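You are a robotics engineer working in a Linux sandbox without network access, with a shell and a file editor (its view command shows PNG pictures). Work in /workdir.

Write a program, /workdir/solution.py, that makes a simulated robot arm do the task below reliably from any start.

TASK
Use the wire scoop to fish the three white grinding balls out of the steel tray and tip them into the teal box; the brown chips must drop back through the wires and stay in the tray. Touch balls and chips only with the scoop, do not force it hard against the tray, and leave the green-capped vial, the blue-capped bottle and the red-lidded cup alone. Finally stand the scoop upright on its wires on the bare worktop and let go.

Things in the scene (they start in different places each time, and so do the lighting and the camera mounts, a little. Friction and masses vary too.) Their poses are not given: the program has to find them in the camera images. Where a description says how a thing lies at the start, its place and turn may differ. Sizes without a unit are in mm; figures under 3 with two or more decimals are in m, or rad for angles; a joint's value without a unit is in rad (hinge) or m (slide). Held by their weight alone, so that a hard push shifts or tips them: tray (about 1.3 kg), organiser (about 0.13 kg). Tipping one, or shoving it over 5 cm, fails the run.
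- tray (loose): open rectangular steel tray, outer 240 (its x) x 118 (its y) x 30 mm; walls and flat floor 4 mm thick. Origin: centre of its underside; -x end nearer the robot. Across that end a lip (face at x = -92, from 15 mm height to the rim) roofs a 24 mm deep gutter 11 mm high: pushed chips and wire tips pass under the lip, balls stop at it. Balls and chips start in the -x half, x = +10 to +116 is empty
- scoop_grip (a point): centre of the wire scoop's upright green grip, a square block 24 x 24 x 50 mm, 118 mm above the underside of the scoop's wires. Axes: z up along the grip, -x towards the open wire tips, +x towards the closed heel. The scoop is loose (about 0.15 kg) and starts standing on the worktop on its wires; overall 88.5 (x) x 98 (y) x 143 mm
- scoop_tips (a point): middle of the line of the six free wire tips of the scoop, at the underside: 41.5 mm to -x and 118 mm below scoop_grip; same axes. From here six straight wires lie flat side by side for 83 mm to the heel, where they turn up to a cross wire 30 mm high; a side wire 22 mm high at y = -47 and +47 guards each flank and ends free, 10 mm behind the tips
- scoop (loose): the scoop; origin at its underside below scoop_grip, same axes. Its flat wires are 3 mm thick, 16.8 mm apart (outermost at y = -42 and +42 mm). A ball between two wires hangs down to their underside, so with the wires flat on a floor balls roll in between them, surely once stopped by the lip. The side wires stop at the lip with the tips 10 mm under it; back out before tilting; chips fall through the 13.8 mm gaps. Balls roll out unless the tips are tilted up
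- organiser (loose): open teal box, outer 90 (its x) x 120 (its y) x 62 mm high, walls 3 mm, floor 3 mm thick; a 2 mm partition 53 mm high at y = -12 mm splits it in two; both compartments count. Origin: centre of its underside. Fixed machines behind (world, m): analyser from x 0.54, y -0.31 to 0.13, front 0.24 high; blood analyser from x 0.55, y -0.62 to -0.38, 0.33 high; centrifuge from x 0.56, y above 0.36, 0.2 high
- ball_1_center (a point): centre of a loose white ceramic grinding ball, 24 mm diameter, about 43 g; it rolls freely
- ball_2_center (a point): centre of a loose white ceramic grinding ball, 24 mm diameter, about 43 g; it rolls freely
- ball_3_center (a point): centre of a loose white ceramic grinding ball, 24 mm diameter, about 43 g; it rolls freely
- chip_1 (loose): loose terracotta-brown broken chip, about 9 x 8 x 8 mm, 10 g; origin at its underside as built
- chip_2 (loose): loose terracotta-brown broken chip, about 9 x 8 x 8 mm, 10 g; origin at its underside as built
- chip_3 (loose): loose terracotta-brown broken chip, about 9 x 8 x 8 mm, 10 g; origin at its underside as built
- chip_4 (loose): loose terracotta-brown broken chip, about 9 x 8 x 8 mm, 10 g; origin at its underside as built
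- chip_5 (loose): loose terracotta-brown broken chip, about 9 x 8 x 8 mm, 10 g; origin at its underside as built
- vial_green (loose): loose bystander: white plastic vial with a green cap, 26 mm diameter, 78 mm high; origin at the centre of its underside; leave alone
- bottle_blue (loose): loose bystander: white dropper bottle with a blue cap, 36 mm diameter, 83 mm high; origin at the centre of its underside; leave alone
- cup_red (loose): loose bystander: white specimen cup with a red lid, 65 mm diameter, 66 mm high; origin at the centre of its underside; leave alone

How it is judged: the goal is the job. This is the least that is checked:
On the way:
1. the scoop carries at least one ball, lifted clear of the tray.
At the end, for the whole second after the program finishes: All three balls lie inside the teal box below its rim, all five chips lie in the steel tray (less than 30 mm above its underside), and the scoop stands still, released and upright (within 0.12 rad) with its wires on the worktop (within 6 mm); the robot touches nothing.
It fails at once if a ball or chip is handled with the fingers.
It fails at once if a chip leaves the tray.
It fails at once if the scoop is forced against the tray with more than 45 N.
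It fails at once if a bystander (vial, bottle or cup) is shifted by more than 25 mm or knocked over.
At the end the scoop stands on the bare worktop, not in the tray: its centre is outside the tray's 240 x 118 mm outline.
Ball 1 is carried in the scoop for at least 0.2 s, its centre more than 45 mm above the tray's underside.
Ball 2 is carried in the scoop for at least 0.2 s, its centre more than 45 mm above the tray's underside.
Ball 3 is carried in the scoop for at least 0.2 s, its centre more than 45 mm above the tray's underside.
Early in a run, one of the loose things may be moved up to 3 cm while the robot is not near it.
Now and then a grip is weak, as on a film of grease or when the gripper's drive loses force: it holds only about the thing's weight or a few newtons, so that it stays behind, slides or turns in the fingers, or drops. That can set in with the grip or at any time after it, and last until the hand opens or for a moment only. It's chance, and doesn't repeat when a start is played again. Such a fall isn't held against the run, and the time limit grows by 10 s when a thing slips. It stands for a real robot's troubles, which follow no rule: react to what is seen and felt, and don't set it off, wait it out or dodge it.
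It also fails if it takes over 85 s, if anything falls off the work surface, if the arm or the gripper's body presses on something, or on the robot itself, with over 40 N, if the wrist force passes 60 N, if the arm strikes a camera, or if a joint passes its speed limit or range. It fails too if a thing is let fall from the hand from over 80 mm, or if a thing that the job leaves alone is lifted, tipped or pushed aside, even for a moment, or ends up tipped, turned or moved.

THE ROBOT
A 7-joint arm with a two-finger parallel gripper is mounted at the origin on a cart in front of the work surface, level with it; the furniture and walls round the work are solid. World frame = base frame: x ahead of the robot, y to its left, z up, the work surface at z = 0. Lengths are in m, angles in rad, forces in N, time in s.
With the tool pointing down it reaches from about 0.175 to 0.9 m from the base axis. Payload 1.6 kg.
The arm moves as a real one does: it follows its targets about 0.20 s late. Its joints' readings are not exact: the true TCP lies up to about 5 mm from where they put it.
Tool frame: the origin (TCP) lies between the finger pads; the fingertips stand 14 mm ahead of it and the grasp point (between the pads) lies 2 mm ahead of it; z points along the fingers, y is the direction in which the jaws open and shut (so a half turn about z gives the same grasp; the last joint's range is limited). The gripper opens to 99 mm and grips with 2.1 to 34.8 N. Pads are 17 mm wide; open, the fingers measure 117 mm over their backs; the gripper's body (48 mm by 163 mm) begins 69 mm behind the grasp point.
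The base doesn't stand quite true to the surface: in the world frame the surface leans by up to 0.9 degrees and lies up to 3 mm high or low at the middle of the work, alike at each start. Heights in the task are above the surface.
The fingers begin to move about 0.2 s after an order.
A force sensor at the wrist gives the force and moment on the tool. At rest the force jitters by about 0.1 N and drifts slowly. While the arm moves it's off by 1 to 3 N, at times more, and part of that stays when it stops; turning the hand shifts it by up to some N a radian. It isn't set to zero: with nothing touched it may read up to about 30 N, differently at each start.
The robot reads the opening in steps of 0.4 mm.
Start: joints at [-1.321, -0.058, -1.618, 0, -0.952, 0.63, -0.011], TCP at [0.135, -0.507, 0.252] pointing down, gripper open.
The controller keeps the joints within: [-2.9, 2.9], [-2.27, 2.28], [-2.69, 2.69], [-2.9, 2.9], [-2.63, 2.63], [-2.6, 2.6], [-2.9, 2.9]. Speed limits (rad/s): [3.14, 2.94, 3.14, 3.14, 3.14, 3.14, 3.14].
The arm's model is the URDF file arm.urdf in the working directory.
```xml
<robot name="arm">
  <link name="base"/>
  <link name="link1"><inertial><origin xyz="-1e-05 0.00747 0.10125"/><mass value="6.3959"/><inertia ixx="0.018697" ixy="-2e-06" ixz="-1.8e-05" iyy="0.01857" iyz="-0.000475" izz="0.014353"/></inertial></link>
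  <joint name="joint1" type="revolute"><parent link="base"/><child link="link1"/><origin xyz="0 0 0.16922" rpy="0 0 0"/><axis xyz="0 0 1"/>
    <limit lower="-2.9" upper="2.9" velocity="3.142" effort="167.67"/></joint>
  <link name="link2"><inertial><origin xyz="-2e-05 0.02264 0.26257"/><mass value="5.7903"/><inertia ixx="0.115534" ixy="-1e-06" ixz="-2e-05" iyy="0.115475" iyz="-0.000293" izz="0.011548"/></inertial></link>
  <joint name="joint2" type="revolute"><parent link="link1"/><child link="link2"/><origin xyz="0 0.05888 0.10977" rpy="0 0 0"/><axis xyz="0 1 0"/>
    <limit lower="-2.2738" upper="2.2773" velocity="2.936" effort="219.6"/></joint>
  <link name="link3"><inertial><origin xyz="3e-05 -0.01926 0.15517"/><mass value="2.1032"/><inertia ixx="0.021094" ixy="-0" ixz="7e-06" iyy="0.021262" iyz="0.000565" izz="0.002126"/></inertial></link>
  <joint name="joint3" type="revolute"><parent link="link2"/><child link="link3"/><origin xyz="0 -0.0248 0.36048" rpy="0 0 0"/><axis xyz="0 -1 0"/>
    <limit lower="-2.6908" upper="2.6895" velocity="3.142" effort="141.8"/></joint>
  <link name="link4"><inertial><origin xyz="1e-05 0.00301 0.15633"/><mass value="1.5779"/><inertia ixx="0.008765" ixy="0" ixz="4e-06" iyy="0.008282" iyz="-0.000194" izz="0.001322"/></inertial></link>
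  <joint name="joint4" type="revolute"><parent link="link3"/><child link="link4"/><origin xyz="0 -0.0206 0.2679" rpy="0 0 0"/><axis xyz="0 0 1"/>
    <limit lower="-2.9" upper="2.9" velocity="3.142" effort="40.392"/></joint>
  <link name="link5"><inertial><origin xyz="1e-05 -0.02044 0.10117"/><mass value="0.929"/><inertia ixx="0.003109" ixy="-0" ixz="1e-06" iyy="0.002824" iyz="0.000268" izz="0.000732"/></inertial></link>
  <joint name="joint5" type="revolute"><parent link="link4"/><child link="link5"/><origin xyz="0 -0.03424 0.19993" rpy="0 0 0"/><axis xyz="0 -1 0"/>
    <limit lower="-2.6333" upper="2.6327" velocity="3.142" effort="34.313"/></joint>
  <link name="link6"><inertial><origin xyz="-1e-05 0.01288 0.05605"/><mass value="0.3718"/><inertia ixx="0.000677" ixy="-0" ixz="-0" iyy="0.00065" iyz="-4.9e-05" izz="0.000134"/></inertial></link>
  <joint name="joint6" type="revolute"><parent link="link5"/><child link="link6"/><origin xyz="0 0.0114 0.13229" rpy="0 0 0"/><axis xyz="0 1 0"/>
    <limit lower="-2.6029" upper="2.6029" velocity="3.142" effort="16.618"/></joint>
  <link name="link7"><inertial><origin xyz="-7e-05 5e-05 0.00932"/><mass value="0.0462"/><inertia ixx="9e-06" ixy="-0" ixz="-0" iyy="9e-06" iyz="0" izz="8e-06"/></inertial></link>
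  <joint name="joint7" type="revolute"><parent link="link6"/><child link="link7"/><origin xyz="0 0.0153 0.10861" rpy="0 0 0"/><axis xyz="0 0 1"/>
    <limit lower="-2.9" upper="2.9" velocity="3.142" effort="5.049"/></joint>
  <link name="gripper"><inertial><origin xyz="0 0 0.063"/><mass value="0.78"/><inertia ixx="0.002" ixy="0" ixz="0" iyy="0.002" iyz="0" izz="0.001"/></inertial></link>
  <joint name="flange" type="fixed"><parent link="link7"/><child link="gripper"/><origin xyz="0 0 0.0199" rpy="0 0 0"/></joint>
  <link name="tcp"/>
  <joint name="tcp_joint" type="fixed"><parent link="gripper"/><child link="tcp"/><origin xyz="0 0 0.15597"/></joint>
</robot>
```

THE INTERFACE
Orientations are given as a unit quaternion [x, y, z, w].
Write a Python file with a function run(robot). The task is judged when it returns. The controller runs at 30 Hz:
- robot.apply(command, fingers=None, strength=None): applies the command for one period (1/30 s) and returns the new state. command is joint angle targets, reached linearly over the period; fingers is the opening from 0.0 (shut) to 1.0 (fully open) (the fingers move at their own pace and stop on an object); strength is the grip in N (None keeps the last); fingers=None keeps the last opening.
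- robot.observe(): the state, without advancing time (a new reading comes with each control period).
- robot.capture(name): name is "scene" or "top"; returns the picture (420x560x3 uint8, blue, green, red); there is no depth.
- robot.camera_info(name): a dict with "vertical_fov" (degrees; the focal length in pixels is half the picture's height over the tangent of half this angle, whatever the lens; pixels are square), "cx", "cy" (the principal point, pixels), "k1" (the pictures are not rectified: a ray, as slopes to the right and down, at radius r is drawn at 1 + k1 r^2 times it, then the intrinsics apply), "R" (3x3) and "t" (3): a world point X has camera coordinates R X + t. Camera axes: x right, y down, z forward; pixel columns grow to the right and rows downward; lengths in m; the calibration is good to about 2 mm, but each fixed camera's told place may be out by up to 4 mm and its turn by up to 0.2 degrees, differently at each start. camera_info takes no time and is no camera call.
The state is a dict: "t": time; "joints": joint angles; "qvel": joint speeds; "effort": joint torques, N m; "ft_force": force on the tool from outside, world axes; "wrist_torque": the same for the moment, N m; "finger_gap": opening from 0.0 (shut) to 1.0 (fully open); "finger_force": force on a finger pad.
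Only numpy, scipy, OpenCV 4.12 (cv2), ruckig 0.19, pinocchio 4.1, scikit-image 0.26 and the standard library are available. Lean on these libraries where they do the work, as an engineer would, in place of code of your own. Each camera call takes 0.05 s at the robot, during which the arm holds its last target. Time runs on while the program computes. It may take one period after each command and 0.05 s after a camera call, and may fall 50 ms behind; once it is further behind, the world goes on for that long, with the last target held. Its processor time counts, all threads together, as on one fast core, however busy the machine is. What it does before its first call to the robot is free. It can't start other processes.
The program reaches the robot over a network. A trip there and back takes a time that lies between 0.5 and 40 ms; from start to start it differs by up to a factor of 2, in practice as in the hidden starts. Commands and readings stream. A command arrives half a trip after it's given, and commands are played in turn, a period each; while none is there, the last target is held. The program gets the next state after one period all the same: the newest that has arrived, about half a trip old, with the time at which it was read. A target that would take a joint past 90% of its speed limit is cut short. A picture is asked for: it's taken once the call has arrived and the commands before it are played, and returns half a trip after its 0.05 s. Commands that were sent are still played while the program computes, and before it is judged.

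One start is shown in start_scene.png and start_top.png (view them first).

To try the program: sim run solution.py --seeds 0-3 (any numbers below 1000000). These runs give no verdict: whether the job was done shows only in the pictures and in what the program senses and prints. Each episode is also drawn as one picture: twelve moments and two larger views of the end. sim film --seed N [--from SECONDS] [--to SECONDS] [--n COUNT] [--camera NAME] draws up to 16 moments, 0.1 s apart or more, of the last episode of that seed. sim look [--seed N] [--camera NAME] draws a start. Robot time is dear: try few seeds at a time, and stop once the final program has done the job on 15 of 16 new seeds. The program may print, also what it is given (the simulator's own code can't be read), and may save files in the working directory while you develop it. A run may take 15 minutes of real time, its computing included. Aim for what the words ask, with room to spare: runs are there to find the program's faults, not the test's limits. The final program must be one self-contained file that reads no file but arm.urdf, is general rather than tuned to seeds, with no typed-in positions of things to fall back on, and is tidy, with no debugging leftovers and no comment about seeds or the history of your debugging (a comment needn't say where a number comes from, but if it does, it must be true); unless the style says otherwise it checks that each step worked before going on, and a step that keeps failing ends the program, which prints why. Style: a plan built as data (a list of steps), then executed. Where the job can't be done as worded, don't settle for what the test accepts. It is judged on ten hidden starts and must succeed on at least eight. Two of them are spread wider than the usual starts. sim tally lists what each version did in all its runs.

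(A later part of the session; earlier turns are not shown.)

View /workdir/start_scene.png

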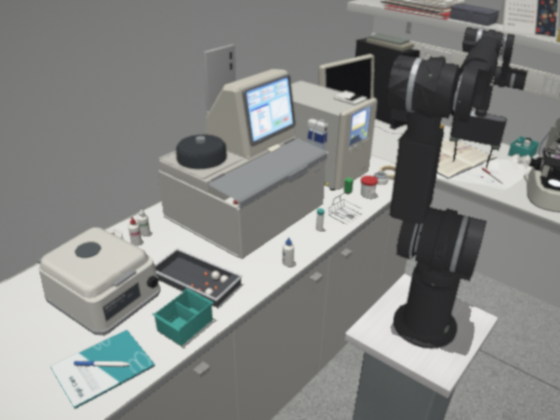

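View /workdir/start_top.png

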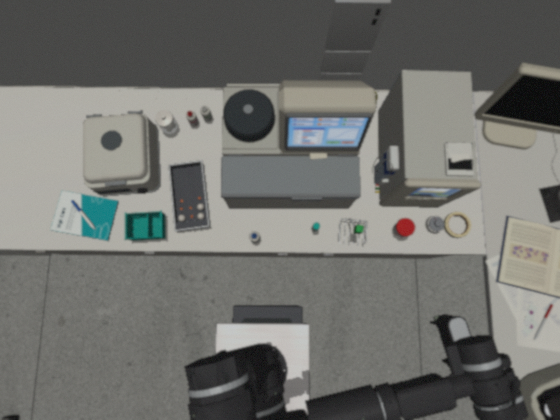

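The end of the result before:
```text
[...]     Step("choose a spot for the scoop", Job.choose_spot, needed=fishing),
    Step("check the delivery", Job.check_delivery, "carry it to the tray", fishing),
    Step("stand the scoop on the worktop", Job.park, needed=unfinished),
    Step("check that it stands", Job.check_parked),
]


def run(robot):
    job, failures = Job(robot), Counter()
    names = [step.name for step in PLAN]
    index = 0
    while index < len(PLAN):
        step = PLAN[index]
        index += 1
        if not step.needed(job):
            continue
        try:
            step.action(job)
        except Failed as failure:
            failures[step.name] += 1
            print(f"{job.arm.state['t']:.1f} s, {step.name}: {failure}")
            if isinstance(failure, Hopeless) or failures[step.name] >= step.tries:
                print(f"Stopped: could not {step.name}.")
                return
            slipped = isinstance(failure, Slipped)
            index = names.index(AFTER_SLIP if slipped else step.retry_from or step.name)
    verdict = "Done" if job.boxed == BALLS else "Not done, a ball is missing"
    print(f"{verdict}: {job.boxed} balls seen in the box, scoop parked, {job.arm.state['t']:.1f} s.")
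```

```bash
cd /workdir; awk 'length>100{print FNR": "$0}' solution.py; cat -n solution.py | sed -n 1,560p
```

```bash
cd /workdir; cat -n solution.py | sed -n 560,1110p
```

```text
402:     expected = ((moved(T, np.vstack(cuboid([0, 0, GRIP_Z], GRIP_SIZE))) - centre) @ normal / (axis @ normal)).min()
511:         return (np.median(list(self.readings)[-samples:], 0) - self.zero) @ frame(*self.pose)[:3, :3]
676:             self.travel(pose_at([*self.spot[:2], 0.022 + drop], self.spot[3]), height=CARRY_Z + drop)
991:         self.spot = max((self.spot + [0, y, 0, 0] for y in np.arange(-0.08, 0.081, 0.005)), key=merit)
1105:     print(f"{verdict}: {job.boxed} balls seen in the box, scoop parked, {job.arm.state['t']:.1f} s.")
     1	"""Fish three grinding balls out of a tray with a wire scoop and tip them into a box.
     2	
     3	The cameras find the things to within about a centimetre; the wrist sensor then finds the tray's
     4	wall, floor and lip.  The job is the list PLAN at the end of this file, which run() executes.
     5	
     6	A pose is [x, y, z, yaw, pitch, roll].  The arm is steered by the pose of the scoop that it holds
     7	(or would hold): the origin is under the grip, and a positive pitch raises the wire tips.
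     8	"""
     9	from collections import Counter, deque
    10	from dataclasses import dataclass
    11	from typing import Callable
    12	
    13	import cv2
    14	import numpy as np
    15	import pinocchio as pin
    16	import ruckig
    17	from scipy.spatial import cKDTree
    18	
    19	cv2.setNumThreads(1)
    20	
    21	PERIOD = 1 / 30
    22	
    23	# The things.
    24	BALLS = 3
    25	BALL_RADIUS = 0.012
    26	TRAY_SIZE, TRAY_WALL, LIP_X = (0.240, 0.118, 0.030), 0.004, -0.092
    27	BOX_SIZE, BOX_WALL = (0.090, 0.120, 0.062), 0.003
    28	GRIP_SIZE, GRIP_Z = (0.024, 0.024, 0.050), 0.118
    29	SCOOP_HALF = (0.047, 0.049)
    30	WIRE_HALF_LENGTH, WIRE_HALF_SPAN = 0.0415, 0.0435
    31	TIPS, HEEL = (-WIRE_HALF_LENGTH, 0, 0), (WIRE_HALF_LENGTH, 0, 0)
    32	
    33	# The fixed surroundings.
    34	FRONT_STRIP = ((0.41, 0.53), (-0.5, 0.5))   # worktop in front of the machines: x and y ranges
    35	WORK_AREA = ((0.30, 0.95), (-0.7, 0.7))
    36	ANALYSER_SIDE, CENTRIFUGE_SIDE = 0.13, 0.36
    37	LANE_X = 0.45                               # along this line the hand clears all the machines
    38	CARRY_Z = 0.115                             # the scoop's underside clears the bystanders
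    39	
    40	# The hand.
    41	HOLD_Z = 0.124                              # TCP above the scoop's underside
    42	STROKE, GRIP_FORCE = 0.099, 34.8
    43	BODY_HALF_WIDTH = 0.0815
    44	LEAST_ROOM = 0.003                          # between the hand's body and the analyser
    45	HOVER = 0.09                                # the open fingers are well above the grip
    46	WRIST_TURN_LIMIT = 2.65
    47	
    48	# Places of the scoop in the tray's frame, and its tilts.
    49	ENTRY_X = 0.056
    50	LIP_STOP_X = LIP_X - 0.010 + WIRE_HALF_LENGTH
    51	WALL_GAP = TRAY_SIZE[1] / 2 - TRAY_WALL - WIRE_HALF_SPAN
    52	PROBE_Z = 0.018                             # flat wires below the rim, side wires above it
    53	CARRY_TILT, POUR_TILT = 0.25, -0.22
    54	
    55	
    56	class Failed(Exception):
    57	    """A step did not do what it should."""
    58	
    59	
    60	class Slipped(Failed):
    61	    """The scoop is no longer held as it was gripped."""
    62	
    63	
    64	class Hopeless(Failed):
    65	    """Trying again would not help."""
    66	
    67	
    68	# ------------------------------------------------------------------------------------ geometry
    69	
    70	def frame(x=0.0, y=0.0, z=0.0, yaw=0.0, pitch=0.0, roll=0.0):
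    71	    T = np.eye(4)
    72	    T[:3, :3], T[:3, 3] = pin.rpy.rpyToMatrix(roll, pitch, yaw), (x, y, z)
    73	    return T
    74	
    75	
    76	def moved(T, points):
    77	    return np.asarray(points) @ T[:3, :3].T + T[:3, 3]
    78	
    79	
    80	def pose_at(place, yaw, pitch=0.0, roll=0.0, part=(0, 0, 0)):
    81	    """The scoop's pose that brings its point `part` to `place`."""
    82	    origin = np.asarray(place) - moved(frame(0, 0, 0, yaw, pitch, roll), part)
    83	    return np.array([*origin, yaw, pitch, roll])
    84	
    85	
    86	def wrapped(angle):
    87	    return (angle + np.pi) % (2 * np.pi) - np.pi
    88	
    89	
    90	def grid(xs, ys, z, step):
    91	    x, y = np.meshgrid(np.arange(*xs, step), np.arange(*ys, step), indexing="ij")
    92	    return np.stack([x, y, np.full_like(x, z)], -1)
    93	
    94	
    95	def outline(half_x, half_y, z):
    96	    return np.array([[half_x, -half_y, z], [half_x, half_y, z],
    97	                     [-half_x, half_y, z], [-half_x, -half_y, z]])
    98	
    99	
   100	def band(first, second):
   101	    """The four faces that join two outlines."""
   102	    return [np.array([first[i - 1], first[i], second[i], second[i - 1]]) for i in range(4)]
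   103	
   104	
   105	def cuboid(centre, size):
   106	    low, high = (outline(size[0] / 2, size[1] / 2, s * size[2] / 2) + centre for s in (-1, 1))
   107	    return band(low, high) + [high]
   108	
   109	
   110	def scoop_wires():
   111	    """Points along the flat wires, the heel and the side wires."""
   112	    lines = [([0.045, -0.047, 0.030], [0.045, 0.047, 0.030])]
   113	    lines += [([-0.0315, y, 0.022], [0.045, y, 0.022]) for y in (-0.047, 0.047)]
   114	    for y in np.linspace(-0.042, 0.042, 6):
   115	        lines += [([-0.0415, y, 0.0015], [0.0415, y, 0.0015]),
   116	                  ([0.0435, y, 0.004], [0.045, y, 0.030])]
   117	    return np.vstack([np.linspace(a, b, int(np.linalg.norm(np.subtract(a, b)) / 0.004) + 1)
   118	                      for a, b in lines])
   119	
   120	
   121	# -------------------------------------------------------------------------------------- vision
   122	
   123	def disc(diameter):
   124	    return cv2.getStructuringElement(cv2.MORPH_ELLIPSE, (diameter, diameter))
   125	
   126	
   127	class View:
   128	    """One picture, with its colours given relative to the white worktop."""
   129	
   130	    def __init__(self, camera, info, picture):
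   131	        self.camera = camera
   132	        self.from_world = np.eye(4)
   133	        self.from_world[:3, :3], self.from_world[:3, 3] = info["R"], info["t"]
   134	        self.eye = np.linalg.inv(self.from_world)[:3, 3]
   135	        self.focal = picture.shape[0] / 2 / np.tan(np.radians(info["vertical_fov"]) / 2)
   136	        self.centre, self.k1 = np.array([info["cx"], info["cy"]]), info["k1"]
   137	        picture = picture.astype("f4")
   138	        worktop = self.sample(picture, grid(*FRONT_STRIP, 0, 0.01)).reshape(-1, 3)
   139	        colour = picture / np.percentile(worktop, 70, axis=0).astype("f4")
   140	        self.blue, self.green, self.red = cv2.split(colour)
   141	        self.hue, self.saturation, self.value = cv2.split(cv2.cvtColor(colour, cv2.COLOR_BGR2HSV))
   142	        self.grey = (self.blue + self.green + self.red) / 3
   143	
   144	    def project(self, points):
   145	        seen = moved(self.from_world, points)
   146	        slope = seen[..., :2] / seen[..., 2:]
   147	        stretch = 1 + self.k1 * (slope ** 2).sum(-1, keepdims=True)
   148	        return slope * stretch * self.focal + self.centre
   149	
   150	    def sample(self, image, points):
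   151	        """The image's values at a two-dimensional array of world points."""
   152	        return cv2.remap(image.astype("f4"), self.project(points).astype("f4"), None,
   153	                         cv2.INTER_LINEAR)
   154	
   155	    def silhouette(self, points):
   156	        mask = np.zeros(self.grey.shape, "u1")
   157	        cv2.fillConvexPoly(mask, cv2.convexHull(np.round(self.project(points)).astype("i4")), 1)
   158	        return mask
   159	
   160	    def tinted(self, low_hue, high_hue, saturation=0.25):
   161	        return ((self.hue >= low_hue) & (self.hue <= high_hue)
   162	                & (self.saturation > saturation) & (self.value > 0.1))
   163	
   164	    def grip(self):
   165	        return self.tinted(110, 152, 0.14) & (self.greenness() > 0.07)
   166	
   167	    def greenness(self):
   168	        """Positive on the scoop's grip; zero on grey and on teal."""
   169	        lead = self.green - np.maximum(self.blue, self.red)
   170	        return 3 * np.clip(lead - 0.25 * np.maximum(self.blue - self.red, 0), 0, 1)
   171	
   172	    def tealness(self):
   173	        """Positive on the box; zero on grey and on the bluer notebook."""
   174	        greener = cv2.GaussianBlur(self.green - self.blue, (0, 0), 1.0) > 0.005
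   175	        return (self.green - self.red) * (greener | (self.saturation < 0.3))
   176	
   177	
   178	@dataclass
   179	class Container:
   180	    name: str
   181	    size: tuple
   182	    wall: float
   183	    insert: list            # faces of what stands inside it
   184	    mask: Callable          # view -> how well each pixel has its colour, from 0 to 1
   185	    image: Callable         # view -> the channel in which its faces are matched
   186	    ball_image: Callable    # view -> the channel in which balls inside it stand out
   187	
   188	    def outline(self, z, inset=0.0):
   189	        return outline(self.size[0] / 2 - inset, self.size[1] / 2 - inset, z)
   190	
   191	    def corners(self):
   192	        return np.vstack([self.outline(0), self.outline(self.size[2])])
   193	
   194	    def mouth(self):
   195	        return self.outline(self.size[2], self.wall)
   196	
   197	    def faces(self):
   198	        """Its faces and the ground round it, in the order in which they are drawn."""
   199	        foot, top = self.outline(0), self.outline(self.size[2])
   200	        floor = self.outline(self.wall, self.wall)
   201	        return np.array(band(self.outline(0, -0.1), foot) + [floor] + band(self.mouth(), floor)
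   202	                        + self.insert + band(foot, top) + band(top, self.mouth()))
   203	
   204	
   205	TRAY = Container("tray", TRAY_SIZE, TRAY_WALL, cuboid([-0.104, 0, 0.0225], [0.024, 0.110, 0.015]),
   206	                 mask=lambda view: np.clip(2 * (0.95 - view.grey), 0, 1) * (view.saturation < 0.3),
   207	                 image=lambda view: view.grey,
   208	                 ball_image=lambda view: np.minimum(view.red, view.blue))
   209	BOX = Container("box", BOX_SIZE, BOX_WALL, cuboid([0, -0.012, 0.028], [0.084, 0.002, 0.050]),
   210	                mask=lambda view: view.tinted(160, 179, 0.18),
   211	                image=View.tealness,
   212	                ball_image=lambda view: view.red / (view.green + 0.1))
   213	WIRES = scoop_wires()
   214	
   215	
   216	class Sketch:
   217	    """Draws a container as the camera would see it, to compare with the picture round `poses`."""
   218	    FINE = 4
   219	
   220	    def __init__(self, view, thing, poses):
   221	        self.view, self.faces = view, thing.faces()
   222	        area = view.silhouette(np.vstack([moved(frame(*pose), thing.corners()) for pose in poses]))
   223	        area = cv2.dilate(area, disc(7))
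   224	        x, y, width, height = cv2.boundingRect(cv2.dilate(area, disc(7)))
   225	        self.corner, self.size = np.array([x, y]), np.array([width, height])
   226	        self.area = area[y:y + height, x:x + width] > 0
   227	        self.seen = thing.image(view)[area > 0]
   228	        self.weights = np.ones(len(self.seen))
   229	        self.shades = np.zeros(256, "f4")
   230	
   231	    def labels(self, pose):
   232	        faces = moved(frame(*pose), self.faces)
   233	        normals = np.cross(faces[:, 1] - faces[:, 0], faces[:, 2] - faces[:, 1])
   234	        pixels = (self.view.project(faces) - self.corner + 0.5) * self.FINE - 0.5
   235	        labels = np.zeros(self.size[::-1] * self.FINE, "u1")
   236	        for i in np.flatnonzero((normals * (self.view.eye - faces[:, 0])).sum(1) > 0):
   237	            cv2.fillConvexPoly(labels, np.round(pixels[i] * 16).astype("i4"), int(i) + 1, shift=4)
   238	        return labels
   239	
   240	    def blurred(self, fine):
   241	        coarse = cv2.resize(fine, tuple(self.size), interpolation=cv2.INTER_AREA)
   242	        return cv2.GaussianBlur(coarse, (0, 0), 1.0)[self.area]
   243	
   244	    def drawn(self, pose):
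   245	        return self.blurred(cv2.LUT(self.labels(pose), self.shades))
   246	
   247	    def fit(self, columns, values):
   248	        weighted = columns.T * self.weights
   249	        return np.linalg.solve(weighted @ columns + 0.01 * np.eye(len(weighted)), weighted @ values)
   250	
   251	    def shade(self, pose):
   252	        """Give each face the shade that suits it best; returns the faces' cover and the errors."""
   253	        labels = self.labels(pose)
   254	        used = np.flatnonzero(np.bincount(labels.ravel()))
   255	        cover = np.stack([self.blurred((labels == i).astype("f4")) for i in used], 1)
   256	        self.shades[used] = self.fit(cover, self.seen)
   257	        errors = self.seen - cover @ self.shades[used]
   258	        self.weights = 1 / (1 + (errors / 0.08) ** 2)       # balls and shadows count for little
   259	        return cover, errors
   260	
   261	    def misfit(self, pose):
   262	        self.weights[:] = 1
   263	        for _ in range(2):
   264	            self.shade(pose)
   265	        return -np.log(self.weights).mean()
   266	
   267	    def improvement(self, pose, nudges):
   268	        """One Gauss-Newton step, in units of the nudges."""
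   269	        cover, errors = self.shade(pose)
   270	        slopes = np.stack([(self.drawn(pose + n) - self.drawn(pose - n)) / 2 for n in nudges], 1)
   271	        return self.fit(np.hstack([slopes, cover]), errors)[:len(nudges)]
   272	
   273	
   274	def refine(view, thing, pose):
   275	    """Adjust x, y and yaw until the sketch matches the picture."""
   276	    nudges = np.diag([0.0015, 0.0015, 0, 0.015])[[0, 1, 3]]
   277	    for attempt in range(10):
   278	        if attempt % 3 == 0:
   279	            sketch = Sketch(view, thing, [pose])
   280	        step = np.clip(sketch.improvement(pose, nudges), -2.5, 2.5)
   281	        pose = pose + step @ nudges
   282	        if np.abs(step).max() < 0.1:
   283	            break
   284	    return pose
   285	
   286	
   287	def search(view, thing, near=None):
   288	    """Rough poses of a container, by template matching: anywhere, or within 5 cm of `near`."""
   289	    step, ring = 0.004, 0.014
   290	    half = np.array(thing.size[:2]) / 2
   291	    if near is None:
   292	        area, yaws, lean = WORK_AREA, np.arange(-0.9, 0.91, 0.06), np.zeros(3)
   293	    else:
   294	        area, yaws = [(c - 0.25, c + 0.25) for c in near[:2]], near[3] + np.arange(-5, 6) * 0.05
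   295	        lean = (view.eye - near[:3]) * [1, 1, 0] * thing.size[2] / view.eye[2]
   296	    cells = grid(*area, thing.size[2], step)
   297	    allowed = True if near is None else np.linalg.norm(cells[..., :2] - near[:2], axis=-1) < 0.05
   298	    seen = view.sample(thing.mask(view), cells)
   299	    reach = np.ceil((np.linalg.norm(half) + np.linalg.norm(lean) + ring) / step) * step
   300	    patch = grid((-reach, reach + step / 2), (-reach, reach + step / 2), 0, step)
   301	    best = {}
   302	    for yaw in yaws:
   303	        beyond = [(np.abs(moved(frame(yaw=-yaw), patch - s * lean)[..., :2]) - half).max(-1)
   304	                  for s in (0, 0.5, 1)]         # the rim, half way down, and the foot
   305	        for shape, edge in (("outline", np.min(beyond, 0)), ("mouth", beyond[0] + thing.wall)):
   306	            inside, around = edge < 0, (edge >= 0) & (edge < (ring if shape == "outline" else step))
   307	            kernel = inside / inside.sum() - around / around.sum()
   308	            score = cv2.filter2D(seen, -1, kernel.astype("f4")) * allowed
   309	            if score.max() > best.get(shape, [0.15])[0]:
   310	                x, y, _ = cells.reshape(-1, 3)[score.argmax()]
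   311	                best[shape] = score.max(), np.array([x, y, 0, yaw])
   312	    if "outline" not in best:
   313	        raise Failed(f"the {thing.name} is not to be seen")
   314	    return [pose for _, pose in best.values()]
   315	
   316	
   317	def find_container(view, thing, near):
   318	    """[x, y, z, yaw] of the tray or the box, which is at `near` or within a few cm of it."""
   319	    starts, poses = [near] + search(view, thing, near), []
   320	    for start in starts:
   321	        if all(np.abs(start - pose) @ [1, 1, 0, 0.05] > 0.003 for pose in poses):
   322	            poses.append(refine(view, thing, start))
   323	    return min(poses, key=Sketch(view, thing, poses).misfit)
   324	
   325	
   326	def find_grip(view, z=0.0):
   327	    """The origin of a scoop that stands at height z, from the middle of its grip's outline."""
   328	    cells = grid(*WORK_AREA, z + GRIP_Z, 0.003)
   329	    count, labels = cv2.connectedComponents((view.sample(view.grip(), cells) > 0.5).astype("u1"))
   330	    sizes = np.bincount(labels.ravel())[1:]
   331	    if count < 2 or sizes.max() < 30:
   332	        raise Failed("the scoop's grip is not to be seen")
   333	    x, y, _ = cells[labels == 1 + sizes.argmax()].mean(0)
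   334	    cells = grid((x - 0.07, x + 0.07), (y - 0.07, y + 0.07), z + GRIP_Z, 0.001)
   335	    green = view.greenness() * cv2.dilate(view.grip().astype("u1"), disc(5))
   336	    half_edge = np.maximum(0.5 * cv2.dilate(green, disc(5)), 0.05)      # lit or in shadow
   337	    hull = cv2.convexHull(cells[view.sample(green - half_edge, cells) > 0][:, :2].astype("f4"))
   338	    moments = cv2.moments(hull)
   339	    return np.array([moments["m10"] / moments["m00"], moments["m01"] / moments["m00"], z])
   340	
   341	
   342	def find_scoop_yaw(views, places, expected):
   343	    """The turn about the grip that lays the most model wires on thin lines in the pictures."""
   344	    yaws = expected + np.arange(-np.pi, np.pi, 0.03)
   345	    shifts = grid((-0.003, 0.004), (-0.003, 0.004), 0, 0.003).reshape(-1, 3)
   346	    score = 0
   347	    for view, place in zip(views, places):
   348	        wires = np.array([moved(frame(*place[:3], yaw), WIRES) for yaw in yaws])
   349	        on_dark = np.median(view.sample(view.grey, wires)) < 0.55
   350	        lines = cv2.morphologyEx(view.grey, cv2.MORPH_TOPHAT if on_dark else cv2.MORPH_BLACKHAT,
   351	                                 np.ones((5, 5), "u1")).clip(0, 0.2)
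   352	        lines -= 0.7 * cv2.GaussianBlur(lines, (0, 0), 2.5)
   353	        score += np.max([view.sample(lines, wires + shift).mean(1) for shift in shifts], 0)
   354	    return wrapped(yaws[np.argmax(score * (1 + 0.3 * np.cos(yaws - expected)))])
   355	
   356	
   357	def nearest_to_rays(views, points, z=None):
   358	    """The point closest to the rays from the cameras through `points`, at height z if given."""
   359	    matrix, target = np.zeros((3, 3)), np.zeros(3)
   360	    for view, point in zip(views, points):
   361	        ray = (point - view.eye) / np.linalg.norm(point - view.eye)
   362	        across = np.eye(3) - np.outer(ray, ray)
   363	        matrix, target = matrix + across, target + across @ point
   364	    if z is None:
   365	        return np.linalg.solve(matrix, target)
   366	    return np.append(np.linalg.solve(matrix[:2, :2], target[:2] - matrix[:2, 2] * z), z)
   367	
   368	
   369	def count_balls(view, thing, pose, hidden=None):
   370	    """How many balls show through a container's mouth, leaving out the `hidden` pixels."""
   371	    half_x, half_y = thing.size[0] / 2 - thing.wall, thing.size[1] / 2 - thing.wall
   372	    T, step = frame(*pose), 0.002
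   373	    mouth = view.silhouette(moved(T, thing.mouth()))
   374	    whole = view.silhouette(moved(T, thing.corners())) if thing is BOX else mouth
   375	    shown = mouth & cv2.erode(whole, disc(5))       # without the worktop and the tray's bright rim
   376	    if hidden is not None:
   377	        shown &= 1 - cv2.dilate(hidden, disc(5))
   378	    image = thing.ball_image(view)
   379	    image = np.where(shown, image, np.median(image[shown > 0]))
   380	    spots = shown * cv2.morphologyEx(image, cv2.MORPH_TOPHAT, disc(15))
   381	    cells = grid((-half_x, half_x), (-half_y, half_y), thing.wall + BALL_RADIUS, step)
   382	    spots = view.sample(spots, moved(T, cells))
   383	    for count in range(BALLS):
   384	        _, contrast, _, place = cv2.minMaxLoc(cv2.GaussianBlur(spots, (0, 0), 0.004 / step))
   385	        if contrast < 0.23:
   386	            return count
   387	        cv2.circle(spots, place, round(1.25 * BALL_RADIUS / step), 0, -1)
   388	    return BALLS
   389	
   390	
   391	def grip_sag(view, T):
   392	    """How far the green grip's lower end hangs below where it would with the scoop at T."""
   393	    centre, axis = moved(T, [0, 0, GRIP_Z]), T[:3, 2]
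   394	    ray = (centre - view.eye) / np.linalg.norm(centre - view.eye)
   395	    across = np.cross(ray, axis) / np.linalg.norm(np.cross(ray, axis))
   396	    cells = grid((-0.09, 0.03), (-0.035, 0.035), 0, 0.001)
   397	    rows = view.sample(view.greenness(),
   398	                       centre + cells[..., :1] * axis + cells[..., 1:2] * across).max(1)
   399	    if rows.max() < 0.1:
   400	        return None
   401	    normal = np.cross(across, ray)
   402	    expected = ((moved(T, np.vstack(cuboid([0, 0, GRIP_Z], GRIP_SIZE))) - centre) @ normal / (axis @ normal)).min()
   403	    return expected - cells[np.argmax(rows > 0.35 * rows.max()), 0, 0]
   404	
   405	
   406	def basket_pixels(view, T):
   407	    return view.silhouette(moved(T, np.vstack([outline(*SCOOP_HALF, z) for z in (0, 0.02)])))
   408	
   409	
   410	def chip_in_scoop(view, T):
   411	    brown = view.tinted(5, 35, 0.2) & (view.red - view.blue > 0.09)
   412	    return (brown * basket_pixels(view, T)).sum() >= 3
   413	
   414	
   415	def coloured_things(view):
   416	    """Points (x, y) on the caps of the bystanders and on other coloured things."""
   417	    cells = grid(*WORK_AREA, 0.07, 0.004)
   418	    coloured = (view.saturation > 0.35) & (view.value > 0.25) & ~view.grip()
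   419	    return cells[view.sample(coloured, cells) > 0.6][:, :2]
   420	
   421	
   422	# -------------------------------------------------------------------------------------- motion
   423	
   424	@dataclass
   425	class Pace:
   426	    speed: float
   427	    acceleration: float
   428	    tilt_rate: float = 0.7
   429	
   430	
   431	BRISK, CAREFUL = Pace(0.55, 1.4), Pace(0.45, 0.8)
   432	SWEEP, SLOW, FEEL = Pace(0.05, 0.3, 0.4), Pace(0.025, 0.3), Pace(0.010, 0.2)
   433	
   434	
   435	def straight_path(change, pace):
   436	    """Offsets, a period apart, of a jerk-limited straight move by `change`."""
   437	    request, path = ruckig.InputParameter(6), ruckig.Trajectory(6)
   438	    request.target_position = list(change)
   439	    request.max_velocity = [pace.speed] * 3 + [1.8] + [pace.tilt_rate] * 2
   440	    limits = [pace.acceleration] * 3 + [4.0] + [3 * pace.tilt_rate] * 2
   441	    request.max_acceleration, request.max_jerk = limits, [6 * limit for limit in limits]
   442	    request.synchronization = ruckig.Synchronization.Phase
   443	    ruckig.Ruckig(6).calculate(request, path)
   444	    times = np.minimum(np.arange(1, path.duration / PERIOD + 1.001) * PERIOD, path.duration)
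   445	    return np.array([path.at_time(t)[0] for t in times])
   446	
   447	
   448	class Arm:
   449	    HOLD = frame(z=HOLD_Z, pitch=np.pi)     # the TCP in the scoop's frame
   450	    BASE = frame(yaw=-0.005)                # arm against cameras, calibrated by touching the tray
   451	    SENSOR_TO_TCP = 0.156
   452	    COLLISION_FORCE = 20.0
   453	    DRIFT_PER_RADIAN = 10.0                 # of the force reading, as the hand turns
   454	
   455	    def __init__(self, robot):
   456	        self.model = pin.buildModelFromUrdf("arm.urdf")
   457	        self.model.jointPlacements[1] = pin.SE3(self.BASE) * self.model.jointPlacements[1]
   458	        self.data, self.tcp = self.model.createData(), self.model.getFrameId("tcp")
   459	        self.robot, self.state = robot, robot.observe()
   460	        self.joints = np.array(self.state["joints"])
   461	        self.wrist_bend = self.joints[5]
   462	        start = self.actual()
   463	        self.pose = np.array([*start[:3, 3], np.arctan2(start[1, 0], start[0, 0]), 0, 0])
   464	        self.readings = deque(maxlen=5)
   465	        self.weakest_grip = 0.0             # the least finger force since this was last set
   466	        self.wait(PERIOD)
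   467	        self.zero = self.readings[-1]
   468	
   469	    def tool(self, joints):
   470	        pin.framesForwardKinematics(self.model, self.data, np.asarray(joints))
   471	        return self.data.oMf[self.tcp].homogeneous.copy()
   472	
   473	    def actual(self):
   474	        """The scoop's frame according to the joint readings."""
   475	        return self.tool(self.state["joints"]) @ np.linalg.inv(self.HOLD)
   476	
   477	    def gap(self):
   478	        return self.state["finger_gap"] * STROKE
   479	
   480	    def solve(self, target):
   481	        """Joints for a TCP frame near the last; the spare freedom keeps the wrist's bend."""
   482	        joints, drift = self.joints, np.zeros(7)
   483	        drift[5] = 0.02 * (self.wrist_bend - joints[5])
   484	        for _ in range(4):
   485	            now = self.tool(joints)
   486	            error = np.r_[target[:3, 3] - now[:3, 3], pin.log3(target[:3, :3] @ now[:3, :3].T)]
   487	            J = pin.computeFrameJacobian(self.model, self.data, joints, self.tcp,
   488	                                         pin.LOCAL_WORLD_ALIGNED)
   489	            joints = joints + drift + np.linalg.lstsq(J, error - J @ drift, rcond=1e-3)[0]
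   490	            drift = np.zeros(7)
   491	        if np.any(np.abs(joints) > self.model.upperPositionLimit - 0.02):
   492	            raise Hopeless("the move needs more than a joint's range")
   493	        return joints
   494	
   495	    def command(self, pose, **hand):
   496	        self.joints, self.pose = self.solve(frame(*pose) @ self.HOLD), np.array(pose)
   497	        self.state = self.robot.apply(self.joints, **hand)
   498	        self.weakest_grip = min(self.weakest_grip, self.state["finger_force"])
   499	        self.readings.append(np.array([self.state["ft_force"], self.state["wrist_torque"]]))
   500	
   501	    def wait(self, seconds, **hand):
   502	        for _ in range(round(seconds / PERIOD)):
   503	            self.command(self.pose, **hand)
   504	
   505	    def tare(self, settle=0.4):
   506	        self.wait(settle)
   507	        self.zero = np.mean(self.readings, 0)
   508	
   509	    def wrench(self, samples):
   510	        """Force and moment since the last tare, in the scoop's axes."""
   511	        return (np.median(list(self.readings)[-samples:], 0) - self.zero) @ frame(*self.pose)[:3, :3]
   512	
   513	    def support(self):
   514	        """Upward force on the scoop."""
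   515	        return self.wrench(3)[0, 2]
   516	
   517	    def push(self, samples=1):
   518	        """Sideways force (x, y) on the wires, from the moment, which is much the less noisy."""
   519	        moment = self.wrench(samples)[1]
   520	        return np.array([-moment[1], moment[0]]) / (HOLD_Z + self.SENSOR_TO_TCP)
   521	
   522	    def line_of_sight(self, eye, point):
   523	        """How far the arm's links stay from the line between a camera and a point."""
   524	        tcp = self.tool(self.state["joints"])[:3, 3]
   525	        chain = np.array([joint.translation for joint in self.data.oMi] + [tcp])
   526	        links = np.linspace(chain[:-1], chain[1:], 8).reshape(-1, 3)
   527	        return cKDTree(links).query(np.linspace(eye, point, 60))[0].min()
   528	
   529	    def move(self, *goals, pace=CAREFUL, until=None, blend=0.3):
   530	        """Go through the goals with rounded corners.  True if `until` ended the move early."""
   531	        poses = self.pose[None]
   532	        for change in np.diff([self.pose, *goals], axis=0):
   533	            if np.abs(change).max() < 1e-5:
   534	                continue
   535	            leg = straight_path(change, pace)
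   536	            shared = min(round(blend / PERIOD), len(poses) // 2, len(leg) // 2)
   537	            poses = np.vstack([poses, np.tile(poses[-1], (len(leg) - shared, 1))])
   538	            poses[-len(leg):] += leg
   539	        if until:
   540	            poses = np.vstack([poses, np.tile(poses[-1], (6, 1))])     # the arm follows late
   541	        force, yaw = np.median(self.readings, 0)[0], self.pose[3]
   542	        for pose in poses[1:]:
   543	            self.command(pose)
   544	            collided = (np.linalg.norm(np.median(self.readings, 0)[0] - force)
   545	                        > self.COLLISION_FORCE + self.DRIFT_PER_RADIAN * abs(pose[3] - yaw))
   546	            if collided or (until and until()):
   547	                self.command([*self.actual()[:3, 3], *pose[3:]])
   548	                if collided:
   549	                    raise Hopeless("the arm ran into something")
   550	                return True
   551	        return False
   552	
   553	    def shift(self, offset, **options):
   554	        return self.move(self.pose + [*offset, 0, 0, 0], **options)
   555	
   556	
   557	# --------------------------------------------------------------------------------------- steps
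   558	
   559	class Job:
   560	    """What is known about the scene, and the steps that act on it."""
```

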